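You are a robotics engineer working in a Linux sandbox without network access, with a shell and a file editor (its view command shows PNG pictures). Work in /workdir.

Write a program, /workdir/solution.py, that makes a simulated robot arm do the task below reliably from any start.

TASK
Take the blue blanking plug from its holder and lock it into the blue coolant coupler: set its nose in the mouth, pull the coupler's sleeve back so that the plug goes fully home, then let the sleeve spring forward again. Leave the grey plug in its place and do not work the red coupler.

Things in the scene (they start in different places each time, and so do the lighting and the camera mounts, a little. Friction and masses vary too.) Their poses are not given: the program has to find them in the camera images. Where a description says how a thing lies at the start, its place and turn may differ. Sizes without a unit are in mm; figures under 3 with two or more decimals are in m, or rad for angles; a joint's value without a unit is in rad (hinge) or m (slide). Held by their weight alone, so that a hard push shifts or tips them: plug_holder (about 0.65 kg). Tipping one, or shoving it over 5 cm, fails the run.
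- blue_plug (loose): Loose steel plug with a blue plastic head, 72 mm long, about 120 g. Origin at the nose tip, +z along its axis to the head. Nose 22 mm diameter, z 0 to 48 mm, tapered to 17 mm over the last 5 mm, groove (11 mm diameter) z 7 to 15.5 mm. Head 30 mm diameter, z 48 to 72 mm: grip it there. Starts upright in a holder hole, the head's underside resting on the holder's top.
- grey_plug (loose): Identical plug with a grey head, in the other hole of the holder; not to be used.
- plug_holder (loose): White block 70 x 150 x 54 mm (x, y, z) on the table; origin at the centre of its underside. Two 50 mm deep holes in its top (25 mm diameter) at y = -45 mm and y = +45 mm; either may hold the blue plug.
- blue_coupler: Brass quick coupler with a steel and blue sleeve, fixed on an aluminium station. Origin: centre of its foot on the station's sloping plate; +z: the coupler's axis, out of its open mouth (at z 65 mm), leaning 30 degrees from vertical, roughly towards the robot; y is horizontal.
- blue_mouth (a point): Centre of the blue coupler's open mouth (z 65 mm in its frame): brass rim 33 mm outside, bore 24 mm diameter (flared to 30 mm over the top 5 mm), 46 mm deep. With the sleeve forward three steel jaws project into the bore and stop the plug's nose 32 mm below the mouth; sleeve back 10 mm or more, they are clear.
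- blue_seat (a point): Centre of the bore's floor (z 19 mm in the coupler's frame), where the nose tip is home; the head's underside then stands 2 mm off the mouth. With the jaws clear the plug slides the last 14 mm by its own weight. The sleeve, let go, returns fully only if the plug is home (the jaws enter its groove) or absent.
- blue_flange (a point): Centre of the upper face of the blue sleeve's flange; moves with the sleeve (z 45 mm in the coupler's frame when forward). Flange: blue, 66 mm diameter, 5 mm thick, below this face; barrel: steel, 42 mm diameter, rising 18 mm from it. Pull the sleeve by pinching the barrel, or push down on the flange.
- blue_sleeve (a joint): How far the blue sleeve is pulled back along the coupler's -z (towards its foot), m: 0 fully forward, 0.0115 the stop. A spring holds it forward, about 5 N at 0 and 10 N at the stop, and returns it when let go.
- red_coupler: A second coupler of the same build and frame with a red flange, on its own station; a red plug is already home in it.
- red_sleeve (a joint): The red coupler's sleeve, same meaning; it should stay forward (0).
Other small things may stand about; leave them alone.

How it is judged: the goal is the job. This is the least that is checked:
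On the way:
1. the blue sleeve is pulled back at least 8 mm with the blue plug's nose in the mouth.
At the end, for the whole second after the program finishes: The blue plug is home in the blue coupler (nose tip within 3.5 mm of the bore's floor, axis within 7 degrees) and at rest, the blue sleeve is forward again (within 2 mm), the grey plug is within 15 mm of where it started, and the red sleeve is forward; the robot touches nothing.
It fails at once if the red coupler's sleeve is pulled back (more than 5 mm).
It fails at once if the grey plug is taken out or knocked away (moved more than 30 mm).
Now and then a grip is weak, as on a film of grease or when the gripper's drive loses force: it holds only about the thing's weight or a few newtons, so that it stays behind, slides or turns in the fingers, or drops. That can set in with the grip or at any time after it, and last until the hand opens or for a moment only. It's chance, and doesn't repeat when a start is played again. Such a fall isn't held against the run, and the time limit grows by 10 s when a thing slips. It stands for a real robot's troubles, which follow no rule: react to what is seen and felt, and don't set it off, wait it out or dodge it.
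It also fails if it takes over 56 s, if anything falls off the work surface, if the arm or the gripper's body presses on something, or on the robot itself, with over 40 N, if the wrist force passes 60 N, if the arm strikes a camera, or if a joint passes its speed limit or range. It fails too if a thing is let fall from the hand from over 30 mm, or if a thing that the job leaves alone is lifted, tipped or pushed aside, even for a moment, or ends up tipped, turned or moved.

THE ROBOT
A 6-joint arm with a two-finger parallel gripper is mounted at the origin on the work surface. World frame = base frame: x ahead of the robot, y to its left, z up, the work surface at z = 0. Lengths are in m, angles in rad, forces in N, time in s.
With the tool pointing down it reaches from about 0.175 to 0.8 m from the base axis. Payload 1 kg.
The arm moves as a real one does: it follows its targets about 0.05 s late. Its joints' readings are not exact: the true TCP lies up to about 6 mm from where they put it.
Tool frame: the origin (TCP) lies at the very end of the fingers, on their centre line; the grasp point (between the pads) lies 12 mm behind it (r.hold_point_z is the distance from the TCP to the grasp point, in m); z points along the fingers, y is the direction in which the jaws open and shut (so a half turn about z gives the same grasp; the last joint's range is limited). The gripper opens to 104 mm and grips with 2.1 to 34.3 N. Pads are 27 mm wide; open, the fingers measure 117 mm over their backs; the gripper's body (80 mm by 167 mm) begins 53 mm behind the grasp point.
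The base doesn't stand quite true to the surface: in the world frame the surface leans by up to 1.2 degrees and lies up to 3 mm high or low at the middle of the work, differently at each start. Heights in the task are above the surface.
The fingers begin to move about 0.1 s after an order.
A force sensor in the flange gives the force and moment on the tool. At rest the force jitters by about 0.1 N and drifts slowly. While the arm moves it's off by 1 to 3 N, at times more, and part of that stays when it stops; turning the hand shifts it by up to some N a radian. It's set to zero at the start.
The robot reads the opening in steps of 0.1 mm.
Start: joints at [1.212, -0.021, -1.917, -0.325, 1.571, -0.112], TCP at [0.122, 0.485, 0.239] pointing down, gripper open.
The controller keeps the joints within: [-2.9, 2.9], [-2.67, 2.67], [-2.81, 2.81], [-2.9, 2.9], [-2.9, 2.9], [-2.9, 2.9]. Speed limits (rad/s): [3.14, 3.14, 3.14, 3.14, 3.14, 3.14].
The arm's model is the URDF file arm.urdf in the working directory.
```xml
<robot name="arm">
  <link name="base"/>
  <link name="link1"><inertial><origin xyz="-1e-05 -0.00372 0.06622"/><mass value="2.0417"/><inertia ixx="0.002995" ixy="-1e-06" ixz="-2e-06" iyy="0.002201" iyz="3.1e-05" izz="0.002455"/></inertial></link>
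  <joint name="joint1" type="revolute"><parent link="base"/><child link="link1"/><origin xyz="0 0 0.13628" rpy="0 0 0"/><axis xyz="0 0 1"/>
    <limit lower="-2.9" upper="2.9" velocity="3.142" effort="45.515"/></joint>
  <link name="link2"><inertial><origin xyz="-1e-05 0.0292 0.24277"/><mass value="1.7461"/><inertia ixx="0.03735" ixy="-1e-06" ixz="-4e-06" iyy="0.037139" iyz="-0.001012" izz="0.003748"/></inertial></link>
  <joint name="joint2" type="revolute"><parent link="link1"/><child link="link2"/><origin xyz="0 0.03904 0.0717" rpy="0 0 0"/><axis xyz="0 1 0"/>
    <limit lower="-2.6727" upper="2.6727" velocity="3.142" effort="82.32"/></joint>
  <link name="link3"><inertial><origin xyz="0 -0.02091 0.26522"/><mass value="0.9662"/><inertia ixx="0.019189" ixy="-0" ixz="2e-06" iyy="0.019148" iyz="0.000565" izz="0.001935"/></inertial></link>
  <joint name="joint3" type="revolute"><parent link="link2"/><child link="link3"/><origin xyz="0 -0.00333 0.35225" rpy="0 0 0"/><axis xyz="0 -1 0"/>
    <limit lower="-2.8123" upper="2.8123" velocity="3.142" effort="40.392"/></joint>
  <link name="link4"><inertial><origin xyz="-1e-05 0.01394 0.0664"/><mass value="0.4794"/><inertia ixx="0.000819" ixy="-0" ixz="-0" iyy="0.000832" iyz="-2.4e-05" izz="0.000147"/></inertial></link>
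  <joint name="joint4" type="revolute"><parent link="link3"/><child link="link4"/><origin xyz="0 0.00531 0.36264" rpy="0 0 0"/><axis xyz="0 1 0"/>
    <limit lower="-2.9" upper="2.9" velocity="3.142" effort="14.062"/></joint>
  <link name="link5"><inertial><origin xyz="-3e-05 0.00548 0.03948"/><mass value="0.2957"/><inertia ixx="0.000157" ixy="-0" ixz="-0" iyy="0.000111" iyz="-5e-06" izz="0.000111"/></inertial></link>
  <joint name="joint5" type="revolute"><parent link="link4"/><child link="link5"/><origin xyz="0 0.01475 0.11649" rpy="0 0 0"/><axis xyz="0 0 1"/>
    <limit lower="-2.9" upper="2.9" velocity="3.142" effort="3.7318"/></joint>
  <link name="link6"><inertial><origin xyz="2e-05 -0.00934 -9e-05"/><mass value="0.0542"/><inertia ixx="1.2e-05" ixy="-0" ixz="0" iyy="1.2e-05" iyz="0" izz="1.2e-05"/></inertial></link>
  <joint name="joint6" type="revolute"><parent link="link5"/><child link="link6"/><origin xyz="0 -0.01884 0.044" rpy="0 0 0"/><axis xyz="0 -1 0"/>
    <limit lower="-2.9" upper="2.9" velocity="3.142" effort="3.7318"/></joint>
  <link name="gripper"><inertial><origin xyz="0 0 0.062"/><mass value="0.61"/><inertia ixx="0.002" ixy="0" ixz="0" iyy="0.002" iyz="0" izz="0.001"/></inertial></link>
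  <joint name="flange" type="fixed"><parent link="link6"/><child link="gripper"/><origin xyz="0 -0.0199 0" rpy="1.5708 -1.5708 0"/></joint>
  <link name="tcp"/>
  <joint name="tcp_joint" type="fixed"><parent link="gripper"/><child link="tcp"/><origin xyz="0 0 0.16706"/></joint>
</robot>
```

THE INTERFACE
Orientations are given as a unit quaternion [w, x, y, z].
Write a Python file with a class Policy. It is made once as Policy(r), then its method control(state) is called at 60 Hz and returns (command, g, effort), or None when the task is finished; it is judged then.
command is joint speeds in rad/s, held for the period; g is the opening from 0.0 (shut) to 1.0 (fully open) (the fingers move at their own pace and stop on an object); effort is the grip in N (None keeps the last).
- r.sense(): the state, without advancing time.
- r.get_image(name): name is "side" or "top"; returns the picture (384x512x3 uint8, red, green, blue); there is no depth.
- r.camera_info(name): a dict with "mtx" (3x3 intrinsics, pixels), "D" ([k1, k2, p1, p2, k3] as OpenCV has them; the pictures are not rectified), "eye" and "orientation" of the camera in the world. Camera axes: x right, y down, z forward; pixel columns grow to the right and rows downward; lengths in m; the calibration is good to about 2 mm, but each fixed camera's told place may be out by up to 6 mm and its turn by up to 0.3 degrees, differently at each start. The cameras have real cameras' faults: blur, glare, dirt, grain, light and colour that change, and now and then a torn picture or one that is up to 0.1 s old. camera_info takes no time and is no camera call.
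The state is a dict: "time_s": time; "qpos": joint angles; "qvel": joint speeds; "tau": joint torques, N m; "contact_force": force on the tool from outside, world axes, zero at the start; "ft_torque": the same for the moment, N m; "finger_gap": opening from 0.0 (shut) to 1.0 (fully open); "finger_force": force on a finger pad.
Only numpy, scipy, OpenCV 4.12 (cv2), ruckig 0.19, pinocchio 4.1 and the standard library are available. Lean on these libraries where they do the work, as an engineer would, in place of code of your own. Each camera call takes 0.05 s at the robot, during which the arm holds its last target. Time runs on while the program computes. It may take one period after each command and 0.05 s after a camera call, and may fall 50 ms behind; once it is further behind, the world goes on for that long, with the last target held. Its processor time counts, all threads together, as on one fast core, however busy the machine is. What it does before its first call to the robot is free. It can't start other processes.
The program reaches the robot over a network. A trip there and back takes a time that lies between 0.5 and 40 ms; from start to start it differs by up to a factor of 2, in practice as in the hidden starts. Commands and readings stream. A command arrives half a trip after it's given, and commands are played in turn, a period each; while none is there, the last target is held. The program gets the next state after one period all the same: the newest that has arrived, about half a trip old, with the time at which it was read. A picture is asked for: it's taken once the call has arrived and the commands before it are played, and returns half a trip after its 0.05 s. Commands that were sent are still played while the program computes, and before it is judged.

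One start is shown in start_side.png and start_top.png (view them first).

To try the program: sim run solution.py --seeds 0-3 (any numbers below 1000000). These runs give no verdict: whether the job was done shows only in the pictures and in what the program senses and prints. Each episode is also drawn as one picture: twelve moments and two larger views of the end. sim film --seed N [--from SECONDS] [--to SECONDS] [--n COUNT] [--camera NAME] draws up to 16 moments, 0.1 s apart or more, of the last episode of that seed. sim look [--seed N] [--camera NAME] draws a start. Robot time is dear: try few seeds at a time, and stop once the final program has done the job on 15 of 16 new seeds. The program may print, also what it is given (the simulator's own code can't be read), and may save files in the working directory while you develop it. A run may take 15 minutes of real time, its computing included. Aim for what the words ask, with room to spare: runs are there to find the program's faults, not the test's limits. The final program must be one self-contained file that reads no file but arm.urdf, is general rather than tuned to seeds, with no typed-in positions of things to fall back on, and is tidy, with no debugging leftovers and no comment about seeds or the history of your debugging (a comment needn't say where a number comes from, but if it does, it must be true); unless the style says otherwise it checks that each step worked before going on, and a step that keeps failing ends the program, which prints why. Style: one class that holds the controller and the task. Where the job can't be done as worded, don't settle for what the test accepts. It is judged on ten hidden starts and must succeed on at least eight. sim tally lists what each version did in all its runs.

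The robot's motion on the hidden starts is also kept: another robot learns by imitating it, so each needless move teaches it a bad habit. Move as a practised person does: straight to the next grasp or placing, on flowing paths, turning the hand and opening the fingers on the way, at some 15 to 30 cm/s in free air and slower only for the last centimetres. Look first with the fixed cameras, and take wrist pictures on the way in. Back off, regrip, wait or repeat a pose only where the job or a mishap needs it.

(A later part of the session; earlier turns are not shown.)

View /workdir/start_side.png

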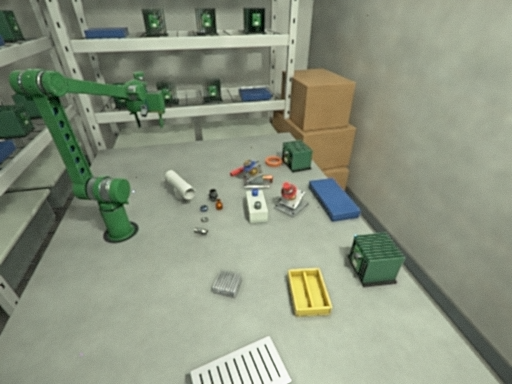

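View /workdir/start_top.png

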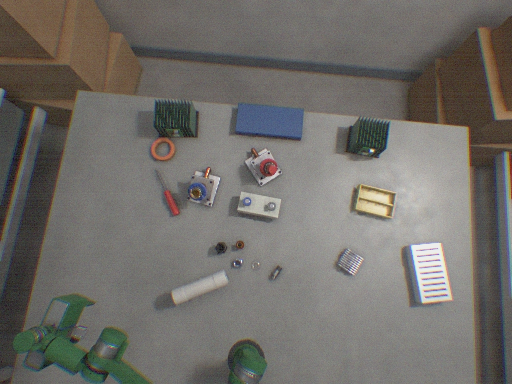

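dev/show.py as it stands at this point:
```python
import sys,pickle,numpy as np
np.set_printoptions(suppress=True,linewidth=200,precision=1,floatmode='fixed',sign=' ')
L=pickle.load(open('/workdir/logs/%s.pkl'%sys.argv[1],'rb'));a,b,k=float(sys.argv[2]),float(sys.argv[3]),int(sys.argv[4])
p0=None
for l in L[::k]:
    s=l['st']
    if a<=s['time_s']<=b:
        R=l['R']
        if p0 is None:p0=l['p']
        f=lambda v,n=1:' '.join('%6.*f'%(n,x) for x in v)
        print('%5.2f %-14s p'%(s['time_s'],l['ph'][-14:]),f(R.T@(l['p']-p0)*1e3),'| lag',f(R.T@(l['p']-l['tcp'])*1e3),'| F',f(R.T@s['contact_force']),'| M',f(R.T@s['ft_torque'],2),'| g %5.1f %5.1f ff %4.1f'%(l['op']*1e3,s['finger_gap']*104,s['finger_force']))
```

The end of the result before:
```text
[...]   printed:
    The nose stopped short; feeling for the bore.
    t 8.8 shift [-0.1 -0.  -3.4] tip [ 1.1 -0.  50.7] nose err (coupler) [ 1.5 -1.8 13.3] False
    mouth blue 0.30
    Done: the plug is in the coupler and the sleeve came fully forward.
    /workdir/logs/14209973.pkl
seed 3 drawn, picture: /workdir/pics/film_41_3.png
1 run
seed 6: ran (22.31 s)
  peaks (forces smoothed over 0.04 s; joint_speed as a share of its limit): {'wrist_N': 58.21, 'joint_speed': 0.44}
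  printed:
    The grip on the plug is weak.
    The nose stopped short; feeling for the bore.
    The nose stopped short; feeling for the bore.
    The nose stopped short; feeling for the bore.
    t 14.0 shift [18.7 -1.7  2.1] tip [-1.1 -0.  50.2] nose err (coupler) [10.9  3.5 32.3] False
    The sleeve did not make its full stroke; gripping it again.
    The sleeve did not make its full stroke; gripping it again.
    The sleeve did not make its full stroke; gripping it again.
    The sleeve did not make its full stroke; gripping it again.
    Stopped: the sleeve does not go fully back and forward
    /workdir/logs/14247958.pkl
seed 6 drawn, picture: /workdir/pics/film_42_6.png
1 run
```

```bash
cd /workdir; python dev/show.py 14247958 4.6 17.5 5
```

View /workdir/pics/film_39_0.png

View /workdir/pics/film_39_8.png

View /workdir/pics/film_42_6.png

```text
 4.63 recover/wait   p    0.0    0.0    0.0 | lag    1.2   -1.2    1.1 | F    0.4   -3.0   -1.4 | M   0.35   0.10   0.03 | g  56.0  29.4 ff 34.0
 4.72 recover/wait   p    0.0    0.0    0.0 | lag    1.2   -1.2    1.0 | F    0.3   -3.5   -2.3 | M   0.59   0.06   0.01 | g  56.0  29.4 ff 33.6
 4.80 recover/wait   p    0.0    0.0    0.0 | lag    1.8   -1.5    0.9 | F   -0.1   -1.0   -0.2 | M   0.04  -0.01   0.03 | g  56.0  39.2 ff  0.0
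 4.88 pick/fly/move  p   -0.0    0.0   -0.0 | lag    2.0   -1.5    0.8 | F    0.2   -1.3    0.0 | M   0.05  -0.00   0.04 | g  56.0  52.8 ff  0.0
 4.97 pick/fly/move  p   -0.1    0.0   -0.8 | lag    1.9   -1.5   -0.0 | F    0.2   -1.2   -0.1 | M   0.05   0.01   0.02 | g  56.0  55.5 ff  0.0
 5.05 pick/fly/move  p   -0.3    0.2   -4.2 | lag    1.7   -0.8   -3.3 | F    0.1   -1.3    0.3 | M   0.03   0.01   0.04 | g  56.0  55.9 ff  0.0
 5.13 pick/fly/move  p   -0.7    0.5   -8.4 | lag    1.7   -0.7   -4.1 | F   -0.1   -0.1    1.2 | M   0.05   0.02   0.01 | g  56.0  56.0 ff  0.0
 5.22 pick/fly/move  p   -0.8    0.6  -10.8 | lag    1.6   -1.4   -1.6 | F    0.2   -1.5    0.5 | M   0.04  -0.01   0.02 | g  56.0  56.0 ff  0.0
 5.30 pick/press     p   -0.8    0.5  -10.5 | lag    1.7   -1.9    1.1 | F    0.3   -0.9    0.2 | M   0.04   0.01   0.02 | g  56.0  56.0 ff  0.0
 5.38 pick/press     p   -0.2   -0.0   -8.0 | lag    2.1   -2.7    3.8 | F    0.3   -0.8    0.3 | M   0.05   0.02   0.02 | g  56.0  56.0 ff  0.0
 5.47 pick/press     p    0.2   -0.8   -5.5 | lag    2.4   -3.7    5.2 | F    0.2   -0.2   -0.7 | M   0.03  -0.02   0.02 | g  56.0  56.0 ff  0.0
 5.55 pick/press     p    0.6   -1.3   -3.0 | lag    2.3   -2.9    4.5 | F   -0.3   -0.5   -1.4 | M   0.02  -0.02   0.03 | g  56.0  56.0 ff  0.0
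 5.63 pick/press     p    0.8   -1.5   -0.5 | lag    2.0   -2.3    3.9 | F    0.6   -0.0   -0.8 | M  -0.00  -0.02   0.01 | g  56.0  56.0 ff  0.0
 5.72 pick/press     p    0.8   -1.4    2.0 | lag    1.8   -1.8    3.4 | F    0.4   -0.7   -1.0 | M   0.01  -0.01   0.01 | g  56.0  56.0 ff  0.0
 5.80 pick/press     p    0.8   -1.3    3.9 | lag    1.6   -1.7    2.7 | F   -0.9   -6.2  -10.6 | M   1.29  -0.16  -0.03 | g  56.0  56.0 ff  5.6
 5.88 pick/move      p    0.8   -1.3    3.5 | lag    1.3   -2.4    2.4 | F   -0.8   -4.8   -8.6 | M   1.01  -0.13   0.01 | g  50.0  56.0 ff  4.1
 5.97 pick/move      p    0.8   -1.3    1.6 | lag    1.0   -2.2    0.5 | F    0.4   -2.9   -5.8 | M   0.61   0.03   0.08 | g  50.0  52.5 ff  2.7
 6.05 pick/move      p    0.8   -1.3    0.2 | lag    1.0   -1.2   -0.8 | F    0.8   -0.6   -0.8 | M   0.01   0.08   0.02 | g  50.0  50.4 ff  0.1
 6.13 pick/pinch     p    0.8   -1.3    0.1 | lag    1.3   -0.8   -0.9 | F    0.5   -0.7   -0.5 | M   0.02   0.01  -0.00 | g  48.3  50.0 ff  0.0
 6.22 pick/pinch     p    0.8   -1.3    0.1 | lag    1.3   -0.7   -0.7 | F    0.4   -0.6   -0.4 | M  -0.00   0.00  -0.01 | g  44.2  50.0 ff  0.0
 6.30 pick/pinch     p    0.8    1.3    0.1 | lag    1.3    1.9   -0.5 | F    0.4   -1.2    0.3 | M   0.05  -0.01   0.01 | g  40.0  47.5 ff  0.0
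 6.38 pick/pinch     p    0.8    4.7    0.1 | lag    1.0    1.8    0.9 | F    0.5   -1.4   -0.4 | M   0.03   0.01   0.03 | g  35.8  43.6 ff  0.0
 6.47 pick/pinch     p    0.8    8.0    0.1 | lag    0.9    1.4    1.4 | F   -0.2   -1.2    0.3 | M   0.04   0.00   0.03 | g  31.7  39.4 ff  0.0
 6.55 pick/pinch     p    0.8    9.1    0.1 | lag    0.6   -0.4    1.4 | F    0.1   -2.3   -0.6 | M   0.24   0.09   0.03 | g  27.5  35.4 ff  0.6
 6.63 pick/pinch     p    0.8    9.1    0.1 | lag    0.6   -1.0    1.2 | F    0.5   -3.1   -1.2 | M   0.41   0.12   0.02 | g  23.3  31.2 ff  0.9
 6.72 ick/pinch/wait p    0.8    9.1    0.1 | lag    0.6   -1.1    1.2 | F    0.8   -3.7   -2.5 | M   0.59   0.11   0.01 | g   0.0  29.4 ff 34.0
 6.80 nsert/fly/move p    0.8    9.1   -0.1 | lag    0.6   -1.2    1.0 | F    1.0   -3.3   -2.3 | M   0.54   0.17   0.01 | g   0.0  29.4 ff 34.0
 6.88 nsert/fly/move p    0.8    9.1   -2.6 | lag    0.7   -1.2   -1.5 | F    1.6   -2.1   -1.4 | M   0.27   0.24   0.01 | g   0.0  29.4 ff 34.0
 6.97 nsert/fly/move p    0.8    9.1   -9.6 | lag    1.7    0.1   -7.5 | F    0.8   -0.7    1.7 | M   0.04   0.16   0.00 | g   0.0  29.4 ff 34.0
 7.05 nsert/fly/move p    0.8    9.1  -21.3 | lag    1.8    0.2  -11.4 | F    1.6   -1.5    1.5 | M   0.06   0.18   0.02 | g   0.0  29.4 ff 34.0
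 7.13 nsert/fly/move p    0.8    9.1  -37.8 | lag    1.8   -0.2  -14.5 | F    1.5   -0.7    1.1 | M   0.03   0.16   0.02 | g   0.0  29.4 ff 34.0
 7.22 nsert/fly/move p    1.2    9.0  -58.7 | lag    2.3   -0.4  -17.6 | F    0.5   -0.4    2.9 | M   0.04   0.11   0.03 | g   0.0  29.4 ff 34.0
 7.30 nsert/fly/move p    7.1    8.5  -80.4 | lag    8.8   -3.4  -17.3 | F    0.9    0.1   -0.8 | M   0.00   0.04   0.02 | g   0.0  29.4 ff 34.0
 7.38 nsert/fly/move p   19.2    9.0  -98.9 | lag   16.2   -7.5  -13.0 | F    0.1    0.4   -0.1 | M  -0.02  -0.01   0.01 | g   0.0  29.4 ff 34.0
 7.47 nsert/fly/move p   35.1   11.7 -114.0 | lag   18.9   -8.7  -10.1 | F   -2.1    0.7    0.4 | M   0.07  -0.05   0.01 | g   0.0  29.8 ff 11.9
 7.55 nsert/fly/move p   53.3   16.7 -125.9 | lag   19.5   -8.8   -8.4 | F   -1.4   -1.5    1.8 | M   0.14  -0.05   0.00 | g   0.0  29.4 ff 34.2
 7.63 nsert/fly/move p   73.0   22.7 -135.0 | lag   20.1   -8.5   -7.3 | F   -0.6   -0.2    2.3 | M   0.19  -0.03   0.01 | g   0.0  29.4 ff 34.0
 7.72 nsert/fly/move p   93.9   28.3 -141.3 | lag   20.3   -8.3   -5.9 | F   -1.0    0.4   -0.7 | M   0.25  -0.05   0.01 | g   0.0  29.4 ff 34.0
 7.80 nsert/fly/move p  114.7   31.4 -144.3 | lag   18.5   -8.0   -2.4 | F   -0.8   -0.3   -0.2 | M   0.29  -0.05   0.02 | g   0.0  29.4 ff 34.0
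 7.88 nsert/fly/move p  132.2   31.2 -141.9 | lag   14.8   -7.6    3.1 | F   -0.7    0.2   -1.7 | M   0.32  -0.02  -0.00 | g   0.0  29.4 ff 34.0
 7.97 nsert/fly/move p  140.5   30.1 -131.8 | lag    6.9   -4.9    9.1 | F   -0.1   -0.6   -1.1 | M   0.36   0.08  -0.00 | g   0.0  29.4 ff 34.0
 8.05 nsert/fly/move p  140.9   30.1 -122.9 | lag    2.0   -1.6    6.9 | F    0.1   -0.7    1.2 | M   0.37   0.03  -0.01 | g   0.0  29.4 ff 34.0
 8.13 nsert/fly/move p  140.9   30.1 -118.2 | lag    2.0   -1.1    3.5 | F   -0.2   -0.7    0.1 | M   0.35  -0.04   0.00 | g   0.0  29.4 ff 34.0
 8.22 t/insert/press p  141.1   29.8 -115.2 | lag    2.4   -2.0    2.6 | F    0.0   -0.3    0.1 | M   0.33  -0.04  -0.03 | g   0.0  29.4 ff 34.0
 8.30 t/insert/press p  141.6   29.4 -112.3 | lag    1.6   -3.6    4.1 | F   -0.6   -2.5   -7.1 | M   0.61  -0.19   0.00 | g   0.0  29.4 ff 34.0
 8.38 t/insert/press p  141.5   29.0 -111.1 | lag    0.2   -5.9    5.0 | F   -1.5   -3.6  -15.1 | M   1.02  -0.23  -0.01 | g   0.0  29.4 ff 34.0
 8.47 t/insert/press p  141.5   28.8 -111.3 | lag   -0.1   -6.5    4.8 | F   -1.0   -3.0  -13.2 | M   0.88  -0.23  -0.02 | g   0.0  29.4 ff 34.0
 8.55 t/insert/press p  141.4   28.7 -110.8 | lag   -0.2   -6.6    5.3 | F   -1.3   -3.1  -13.3 | M   0.94  -0.24  -0.02 | g   0.0  29.4 ff 34.0
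 8.63 t/insert/press p  141.4   28.5 -110.7 | lag   -0.3   -6.9    5.4 | F   -1.2   -2.9  -13.5 | M   0.92  -0.24  -0.02 | g   0.0  29.4 ff 34.0
 8.72 t/insert/press p  141.3   28.3 -110.6 | lag   -0.4   -7.2    5.5 | F   -1.1   -3.2  -14.3 | M   1.01  -0.25  -0.02 | g   0.0  29.4 ff 34.0
 8.80 rt/insert/move p  141.3   28.2 -110.7 | lag   -0.4   -7.3    5.3 | F   -0.9   -3.1  -13.6 | M   0.96  -0.25  -0.01 | g   0.0  29.4 ff 34.0
 8.88 rt/insert/move p  141.3   28.2 -112.3 | lag   -0.4   -7.3    3.8 | F   -0.8   -2.8  -12.6 | M   0.83  -0.23  -0.01 | g   0.0  29.4 ff 34.0
 8.97 rt/insert/move p  141.3   28.2 -115.4 | lag    0.3   -6.4    1.1 | F    0.6    0.9   -2.8 | M   0.15   0.03  -0.03 | g   0.0  29.4 ff 34.0
 9.05 rt/insert/move p  141.3   28.2 -117.4 | lag    1.2   -3.6   -0.7 | F   -0.0    0.0    0.0 | M   0.34  -0.00  -0.02 | g   0.0  29.4 ff 34.0
 9.13 rt/insert/move p  141.3   28.2 -117.6 | lag    1.6   -2.0   -0.5 | F   -0.0   -0.2    0.6 | M   0.35  -0.02  -0.02 | g   0.0  29.4 ff 34.0
 9.22 rt/insert/move p  141.2   28.9 -117.6 | lag    1.6   -0.9   -0.5 | F   -0.1   -0.1    0.8 | M   0.36  -0.01  -0.00 | g   0.0  29.4 ff 34.0
 9.30 rt/insert/move p  141.2   31.2 -117.6 | lag    1.6    1.6   -0.8 | F   -0.2   -0.3    0.9 | M   0.37  -0.01  -0.00 | g   0.0  29.4 ff 34.0
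 9.38 rt/insert/move p  141.1   33.6 -117.6 | lag    1.3    1.7   -0.2 | F   -0.4   -0.3    1.4 | M   0.35  -0.01   0.01 | g   0.0  29.4 ff 34.0
 9.47 rt/insert/move p  140.9   36.0 -117.6 | lag    1.1    0.9    0.7 | F    0.0   -0.8    0.5 | M   0.36  -0.01   0.00 | g   0.0  29.4 ff 34.0
 9.55 rt/insert/move p  140.9   37.8 -117.6 | lag    1.0   -0.4    1.3 | F    0.4   -0.6    0.2 | M   0.33  -0.01  -0.01 | g   0.0  29.4 ff 34.0
 9.63 t/insert/press p  140.9   37.9 -117.0 | lag    1.2   -2.0    2.0 | F    0.1   -0.5    0.5 | M   0.32  -0.01  -0.01 | g   0.0  29.4 ff 34.0
 9.72 t/insert/press p  141.3   37.3 -114.1 | lag    1.3   -2.5    3.3 | F   -0.0   -0.8    0.5 | M   0.35  -0.01  -0.01 | g   0.0  29.4 ff 34.0
 9.80 t/insert/press p  141.5   36.8 -111.2 | lag    1.2   -3.3    3.9 | F    0.0    1.4   -1.7 | M   0.04  -0.01   0.00 | g   0.0  29.4 ff 34.0
 9.88 t/insert/press p  141.6   36.6 -108.7 | lag    0.7   -4.2    4.5 | F   -0.0    0.2   -6.5 | M   0.20  -0.11  -0.01 | g   0.0  29.4 ff 34.0
 9.97 t/insert/press p  141.6   36.6 -107.3 | lag    0.5   -4.8    4.2 | F   -0.1    0.4   -7.6 | M   0.09  -0.09  -0.00 | g   0.0  29.4 ff 34.0
10.05 t/insert/press p  141.6   36.7 -106.2 | lag    0.3   -5.2    4.3 | F    0.1    0.9   -8.4 | M   0.10  -0.09  -0.01 | g   0.0  29.4 ff 34.0
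10.13 t/insert/press p  141.6   36.8 -105.1 | lag    0.4   -5.1    4.3 | F    0.1    1.2   -7.8 | M   0.04  -0.09  -0.02 | g   0.0  29.4 ff 34.0
10.22 t/insert/press p  141.5   37.0 -103.8 | lag    0.4   -4.8    4.3 | F   -0.3    1.2   -7.6 | M   0.07  -0.08  -0.01 | g   0.0  29.4 ff 34.0
10.30 t/insert/press p  141.5   37.1 -102.6 | lag    0.3   -4.8    4.2 | F   -0.5    0.6   -8.0 | M   0.17  -0.09  -0.00 | g   0.0  29.4 ff 34.0
10.38 t/insert/press p  141.5   37.1 -101.7 | lag    0.2   -4.8    4.0 | F   -0.6   -0.3   -8.5 | M   0.22  -0.11   0.00 | g   0.0  29.4 ff 34.0
10.47 t/insert/press p  141.5   37.1 -101.2 | lag    0.1   -4.9    3.8 | F   -0.3    0.0   -9.1 | M   0.26  -0.11  -0.00 | g   0.0  29.4 ff 34.0
10.55 t/insert/press p  141.5   37.1 -100.9 | lag    0.1   -4.9    3.8 | F   -0.3    0.2   -9.1 | M   0.26  -0.13  -0.01 | g   0.0  29.4 ff 34.0
10.63 t/insert/press p  141.5   37.1 -100.6 | lag    0.1   -4.9    3.7 | F   -0.6   -0.0   -9.3 | M   0.28  -0.13  -0.00 | g   0.0  29.4 ff 34.0
10.72 t/insert/press p  141.5   37.1 -100.4 | lag    0.0   -4.9    3.7 | F   -0.7   -0.1   -9.5 | M   0.30  -0.14  -0.01 | g   0.0  29.4 ff 34.0
10.80 t/insert/press p  141.5   37.1 -100.3 | lag    0.0   -4.9    3.7 | F   -0.5   -0.4   -9.6 | M   0.31  -0.14  -0.01 | g   0.0  29.4 ff 34.0
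10.88 t/insert/press p  141.5   37.1 -100.2 | lag    0.0   -4.9    3.6 | F   -0.4   -0.2   -9.6 | M   0.30  -0.14  -0.02 | g   0.0  29.4 ff 34.0
10.97 t/insert/press p  141.5   37.1 -100.2 | lag    0.0   -4.9    3.7 | F   -0.6   -0.3   -9.6 | M   0.29  -0.14  -0.00 | g   0.0  29.4 ff 34.0
11.05 t/insert/press p  141.5   37.1 -100.2 | lag    0.0   -4.9    3.6 | F   -0.6   -0.3   -9.8 | M   0.29  -0.15  -0.01 | g   0.0  29.4 ff 34.0
11.13 t/insert/press p  141.5   37.1 -100.2 | lag    0.0   -4.9    3.6 | F   -0.6   -0.3   -9.8 | M   0.29  -0.15  -0.01 | g   0.0  29.4 ff 34.0
11.22 t/insert/press p  141.5   37.1 -100.1 | lag    0.0   -4.9    3.7 | F   -0.3   -0.1   -9.7 | M   0.30  -0.15   0.00 | g   0.0  29.4 ff 34.0
11.30 rt/insert/move p  141.5   37.1 -100.3 | lag   -0.0   -4.9    3.4 | F   -0.6   -0.3   -9.6 | M   0.32  -0.15   0.00 | g   0.0  29.4 ff 34.0
11.38 rt/insert/move p  141.5   37.1 -102.4 | lag    0.1   -4.9    1.4 | F   -0.1    0.3   -8.2 | M   0.16  -0.10  -0.00 | g   0.0  29.4 ff 34.0
11.47 rt/insert/move p  141.5   37.1 -105.4 | lag    0.3   -5.0    0.0 | F   -0.1    0.0   -7.7 | M   0.31  -0.05  -0.02 | g   0.0  29.4 ff 34.0
11.55 rt/insert/move p  141.5   37.1 -107.0 | lag    0.4   -5.0    0.9 | F    0.0    0.1   -6.3 | M   0.33  -0.03  -0.01 | g   0.0  29.4 ff 34.0
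11.63 rt/insert/move p  141.5   37.1 -107.1 | lag    0.8   -4.9    1.7 | F    0.2    1.8   -3.7 | M  -0.14   0.09  -0.00 | g   0.0  29.4 ff 34.0
11.72 rt/insert/move p  142.5   36.6 -107.1 | lag    1.9   -5.3    1.7 | F    0.8    3.4   -3.8 | M  -0.43   0.14  -0.01 | g   0.0  29.4 ff 34.0
11.80 rt/insert/move p  144.6   35.6 -107.1 | lag    3.7   -6.1    2.1 | F    0.1    4.0   -5.4 | M  -0.49   0.05  -0.01 | g   0.0  29.4 ff 34.0
11.88 rt/insert/move p  146.8   34.5 -107.1 | lag    5.3   -7.0    2.5 | F   -0.1    4.2   -5.4 | M  -0.73  -0.03  -0.00 | g   0.0  29.4 ff 34.0
11.97 rt/insert/move p  147.8   34.1 -107.1 | lag    5.9   -7.3    2.6 | F   -0.8    4.7   -4.9 | M  -0.87  -0.14  -0.01 | g   0.0  29.4 ff 34.0
12.05 t/insert/press p  147.7   34.7 -105.4 | lag    5.5   -6.7    4.4 | F   -1.2    3.7   -6.5 | M  -0.63  -0.27  -0.02 | g   0.0  29.4 ff 34.0
12.13 t/insert/press p  147.4   35.3 -102.5 | lag    4.7   -5.7    4.9 | F   -1.4    2.8   -9.6 | M  -0.29  -0.27  -0.00 | g   0.0  29.4 ff 34.0
12.22 t/insert/press p  147.1   35.7  -99.8 | lag    3.4   -5.6    5.6 | F   -1.5    2.6   -9.5 | M  -0.32  -0.41   0.01 | g   0.0  29.4 ff 34.0
12.30 t/insert/press p  146.6   36.1  -97.5 | lag    2.9   -5.5    5.3 | F   -2.2    1.4  -13.2 | M  -0.03  -0.42  -0.01 | g   0.0  29.4 ff 34.0
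12.38 t/insert/press p  146.0   36.0  -98.0 | lag    1.2   -5.8    4.6 | F   -3.8   -1.2  -17.9 | M   0.65  -0.74  -0.01 | g   0.0  29.4 ff 34.0
12.47 t/insert/press p  145.3   35.7  -98.5 | lag    0.7   -6.0    4.1 | F   -2.4    0.1  -14.6 | M   0.36  -0.60  -0.01 | g   0.0  29.4 ff 34.0
12.55 t/insert/press p  144.8   35.7  -98.2 | lag    0.8   -5.9    4.5 | F   -2.1    1.1  -13.3 | M   0.16  -0.49  -0.01 | g   0.0  29.4 ff 34.0
12.63 t/insert/press p  144.4   35.7  -97.9 | lag    0.4   -6.0    4.7 | F   -2.2    0.5  -13.9 | M   0.33  -0.45  -0.01 | g   0.0  29.4 ff 34.0
12.72 rt/insert/move p  144.1   35.7  -98.0 | lag    0.3   -6.0    4.7 | F   -1.6   -0.0  -14.3 | M   0.34  -0.42  -0.01 | g   0.0  29.4 ff 34.0
12.80 rt/insert/move p  144.1   35.7  -99.1 | lag    0.4   -6.0    3.6 | F   -1.6    0.4  -13.1 | M   0.21  -0.38  -0.02 | g   0.0  29.4 ff 34.0
12.88 rt/insert/move p  144.1   35.7 -102.1 | lag    1.3   -5.7    1.2 | F   -0.0    3.4   -7.5 | M  -0.59  -0.09  -0.03 | g   0.0  29.4 ff 34.0
12.97 rt/insert/move p  144.1   35.7 -104.5 | lag    2.1   -5.9    1.0 | F    0.2    3.6   -6.1 | M  -0.55   0.11  -0.01 | g   0.0  29.4 ff 34.0
13.05 rt/insert/move p  144.1   35.7 -104.9 | lag    1.5   -5.5    2.5 | F   -0.1    3.0   -5.9 | M  -0.36  -0.03   0.01 | g   0.0  29.4 ff 34.0
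13.13 rt/insert/move p  144.3   35.2 -104.9 | lag    1.8   -5.8    2.6 | F    0.0    3.6   -5.7 | M  -0.52  -0.01  -0.01 | g   0.0  29.4 ff 34.0
13.22 rt/insert/move p  145.1   33.2 -104.9 | lag    2.8   -7.7    2.7 | F    0.5    4.5   -4.8 | M  -0.71   0.05  -0.02 | g   0.0  29.4 ff 34.0
13.30 rt/insert/move p  146.0   30.9 -104.9 | lag    4.4   -9.7    2.9 | F    0.7    5.8   -4.2 | M  -1.10   0.26   0.00 | g   0.0  29.4 ff 34.0
13.38 t/insert/press p  146.3   31.3 -103.2 | lag    4.8   -8.8    4.9 | F    0.9    8.0   -1.3 | M  -1.64   0.23  -0.00 | g   0.0  29.4 ff 34.1
13.47 t/insert/press p  146.4   31.8 -100.4 | lag    3.6   -8.6    6.9 | F   -1.3    3.6  -11.6 | M  -0.57  -0.21  -0.01 | g   0.0  29.4 ff 34.0
13.55 t/insert/press p  146.3   32.0  -98.1 | lag    2.2   -8.5    7.7 | F   -1.3    4.9   -9.8 | M  -1.00  -0.38   0.00 | g   0.0  29.4 ff 34.0
13.63 t/insert/press p  146.2   32.2  -95.6 | lag    3.1   -8.8    7.2 | F   -1.1    2.7  -15.0 | M  -0.34  -0.19  -0.01 | g   0.0  29.4 ff 34.0
13.72 t/insert/press p  145.9   32.1  -96.1 | lag    1.2   -8.9    6.5 | F   -3.0    1.9  -16.3 | M  -0.13  -0.51  -0.01 | g   0.0  29.4 ff 34.0
13.80 t/insert/press p  145.5   32.0  -96.6 | lag    0.9   -9.0    6.1 | F   -2.0    2.6  -14.4 | M  -0.30  -0.47  -0.02 | g   0.0  29.4 ff 34.0
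13.88 t/insert/press p  145.3   32.0  -96.2 | lag    0.8   -9.0    6.5 | F   -1.9    2.7  -14.6 | M  -0.31  -0.45  -0.01 | g   0.0  29.4 ff 34.0
13.97 t/insert/press p  145.0   31.9  -96.1 | lag    0.6   -9.1    6.6 | F   -1.8    2.3  -14.7 | M  -0.26  -0.40  -0.00 | g   0.0  29.4 ff 34.0
14.05 rk_sleeve/wait p  144.9   31.8  -96.0 | lag    0.6   -9.2    6.7 | F   -1.6    2.5  -14.8 | M  -0.29  -0.38  -0.01 | g  56.0  29.4 ff 34.0
14.13 rk_sleeve/wait p  144.9   31.8  -96.0 | lag    0.6   -9.2    6.7 | F   -1.6    2.4  -15.0 | M  -0.28  -0.38  -0.00 | g  56.0  29.4 ff 34.0
14.22 rk_sleeve/move p  144.9   31.8  -95.9 | lag    0.5   -0.5    0.7 | F    0.7   -0.2   -0.6 | M   0.30   0.03  -0.03 | g  56.0  42.9 ff  0.1
14.30 rk_sleeve/move p  144.8   32.2  -94.2 | lag    1.0    0.7    1.2 | F    0.3    0.3   -1.4 | M   0.24  -0.02  -0.03 | g  56.0  53.8 ff  0.2
14.38 rk_sleeve/move p  144.6   33.1  -89.1 | lag    1.2    1.9    3.2 | F   -0.2   -1.0   -2.3 | M   0.36  -0.01  -0.02 | g  56.0  55.6 ff  0.3
14.47 rk_sleeve/move p  144.4   34.3  -82.7 | lag    1.3    1.5    4.2 | F    0.2   -0.5   -1.6 | M   0.34  -0.01   0.00 | g  56.0  55.9 ff  0.3
14.55 rk_sleeve/move p  144.2   35.5  -76.2 | lag    1.5    0.9    4.3 | F    0.1   -0.1   -1.3 | M   0.29  -0.02  -0.01 | g  56.0  56.0 ff  0.2
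14.63 rk_sleeve/move p  144.0   36.6  -69.8 | lag    1.4    0.3    4.5 | F    0.3   -0.4   -1.0 | M   0.30  -0.01  -0.02 | g  56.0  56.0 ff  0.3
14.72 rk_sleeve/move p  143.8   37.8  -63.3 | lag    1.4   -0.1    4.8 | F    0.2    0.1   -1.2 | M   0.29  -0.01  -0.02 | g  56.0  56.0 ff  0.3
14.80 rk_sleeve/move p  143.6   39.0  -56.9 | lag    1.3   -0.4    4.9 | F    0.1   -0.8   -2.2 | M   0.38  -0.05  -0.01 | g  56.0  56.0 ff  0.7
14.88 k_sleeve/press p  143.5   39.5  -53.9 | lag    0.6   -0.8    6.0 | F   -9.8  -24.3  -48.7 | M   6.26  -2.48  -0.02 | g  56.0  56.2 ff 22.3
14.97 eve/pinch/wait p  143.5   39.5  -53.9 | lag    0.5   -0.8    5.8 | F  -11.3  -25.2  -52.0 | M   6.41  -2.77  -0.05 | g   0.0  56.3 ff 24.5
15.05 rk_sleeve/wait p  143.5   39.5  -53.9 | lag    0.5   -0.8    5.9 | F  -11.5  -24.5  -50.7 | M   6.31  -2.80  -0.05 | g  56.0  56.3 ff 24.1
15.13 rk_sleeve/wait p  143.5   39.5  -53.9 | lag   -1.6   -0.9    3.4 | F   -3.4  -12.5  -21.1 | M   3.27  -0.56  -0.04 | g  56.0  45.7 ff 10.1
15.22 rk_sleeve/move p  143.5   39.5  -54.0 | lag   -1.6   -2.9    3.9 | F    1.1    1.9   -6.5 | M   0.16   0.16  -0.06 | g  56.0  50.4 ff  6.8
15.30 k_sleeve/press p  143.4   39.4  -52.3 | lag   -1.6   -5.4    5.6 | F    0.6    0.1  -10.2 | M   0.45   0.16  -0.05 | g  56.0  55.0 ff  7.6
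15.38 rk_sleeve/move p  143.4   39.4  -50.9 | lag   -1.8   -6.1    6.7 | F   -4.1   -8.7  -28.7 | M   2.64  -0.80  -0.23 | g  56.0  55.9 ff 13.2
15.47 rk_sleeve/move p  143.4   39.4  -51.7 | lag   -1.8   -6.1    5.9 | F   -5.6  -10.6  -31.6 | M   3.06  -0.98  -0.27 | g  56.0  56.0 ff 14.4
15.55 rk_sleeve/move p  143.4   39.8  -55.2 | lag   -1.8   -5.6    2.6 | F   -1.2   -3.1  -15.6 | M   1.21  -0.17  -0.11 | g  56.0  56.0 ff  9.7
15.63 eeve/move/halt p  143.3   40.2  -58.8 | lag   -1.3   -4.2   -0.0 | F    2.6    2.2    0.4 | M  -0.08   0.44   0.04 | g  56.0  56.0 ff  1.2
15.72 k_sleeve/pinch p  143.3   40.2  -58.8 | lag   -0.7   -3.2    0.8 | F    3.5    2.2   -0.2 | M  -0.16   0.50   0.02 | g  51.8  56.0 ff  1.3
15.80 k_sleeve/pinch p  143.3   42.2  -58.8 | lag   -0.7   -0.7    0.6 | F    3.2    1.2   -2.1 | M   0.14   0.53   0.04 | g  47.7  54.8 ff  1.8
15.88 k_sleeve/pinch p  143.3   45.6  -58.8 | lag   -0.9    3.6   -0.3 | F    3.1   -4.5   -7.1 | M   1.35   0.45   0.11 | g  43.5  51.3 ff  3.1
15.97 k_sleeve/pinch p  143.3   47.9  -58.8 | lag   -1.4    5.4   -1.1 | F    3.0   -6.9   -5.3 | M   1.64   0.52   0.13 | g  39.3  47.2 ff  3.4
16.05 k_sleeve/pinch p  143.3   47.9  -58.8 | lag   -1.5    5.6   -1.5 | F    1.8  -10.9   -9.4 | M   2.47   0.27   0.09 | g  35.2  43.1 ff  5.4
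16.13 k_sleeve/pinch p  143.3   47.9  -58.8 | lag   -1.7    6.8   -2.0 | F   -0.9  -17.7  -18.9 | M   3.96  -0.18  -0.02 | g  31.0  39.0 ff  9.5
16.22 eve/pinch/wait p  143.3   47.9  -58.8 | lag   -1.9    8.6   -2.2 | F   -4.3  -23.4  -28.2 | M   5.31  -0.71  -0.16 | g   0.0  35.0 ff 13.9
16.30 rk_sleeve/wait p  143.3   47.9  -58.8 | lag   -2.1   11.5   -2.6 | F  -11.2  -38.6  -46.4 | M   8.25  -1.79  -0.40 | g  56.0  28.3 ff 25.6
16.38 rk_sleeve/wait p  143.3   47.9  -58.8 | lag   -1.9   11.2   -2.1 | F   -1.4  -13.5  -13.0 | M   3.01  -0.03  -0.14 | g  56.0  29.4 ff 13.8
16.47 rk_sleeve/move p  143.3   47.6  -59.2 | lag   -1.0    2.7   -0.2 | F    4.0    1.3    0.3 | M   0.05   0.60   0.09 | g  56.0  47.4 ff  1.2
16.55 rk_sleeve/move p  143.3   46.3  -61.7 | lag   -0.3   -1.5   -1.7 | F    4.2    1.9    0.5 | M  -0.13   0.75   0.09 | g  56.0  54.5 ff  1.7
16.63 rk_sleeve/move p  143.3   43.9  -66.1 | lag    2.6   -3.7   -3.7 | F   -1.7    1.1    0.4 | M   0.22  -0.10  -0.02 | g  56.0  55.7 ff  0.1
16.72 rk_sleeve/move p  143.3   41.8  -70.0 | lag    5.6   -4.3   -4.1 | F   -0.4    0.8   -0.0 | M   0.25  -0.02  -0.02 | g  56.0  56.0 ff  0.1
16.80 rk_sleeve/move p  143.2   41.0  -71.5 | lag    5.7   -3.7   -1.9 | F   -0.3    0.1   -0.4 | M   0.23  -0.04   0.00 | g  56.0  56.0 ff  0.1
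16.88 k_sleeve/press p  143.7   40.7  -70.8 | lag    3.2   -2.4    0.8 | F    0.1    0.3   -0.5 | M   0.26  -0.01  -0.01 | g  56.0  56.0 ff  0.1
16.97 k_sleeve/press p  144.2   40.2  -68.7 | lag    2.2   -2.1    2.7 | F   -0.7    0.3   -1.2 | M   0.26  -0.03  -0.01 | g  56.0  56.0 ff  0.2
17.05 k_sleeve/press p  144.5   40.0  -66.6 | lag    1.8   -1.1    2.6 | F   -0.5   -0.3   -1.2 | M   0.30   0.01  -0.01 | g  56.0  56.0 ff  0.2
17.13 k_sleeve/press p  144.6   40.0  -64.5 | lag    1.4   -0.9    2.5 | F    0.4   -0.3   -1.4 | M   0.30  -0.01  -0.01 | g  56.0  56.0 ff  0.3
17.22 k_sleeve/press p  144.5   40.0  -62.8 | lag    0.3   -1.0    2.4 | F    0.3   -1.8   -4.4 | M   0.54   0.07  -0.01 | g  56.0  56.0 ff  1.7
17.30 rk_sleeve/move p  144.5   40.1  -63.0 | lag    0.4   -1.1    0.9 | F    0.2   -0.6   -1.1 | M   0.28  -0.02  -0.01 | g  56.0  56.0 ff  0.2
17.38 rk_sleeve/move p  144.2   40.3  -65.1 | lag    0.4   -0.9   -1.4 | F    0.6   -0.1   -1.1 | M   0.26   0.00  -0.01 | g  56.0  56.0 ff  0.2
17.47 rk_sleeve/move p  143.7   40.6  -68.9 | lag    0.5   -1.2   -3.2 | F    0.1   -0.0    0.6 | M   0.24  -0.01  -0.02 | g  56.0  56.0 ff  0.1
```

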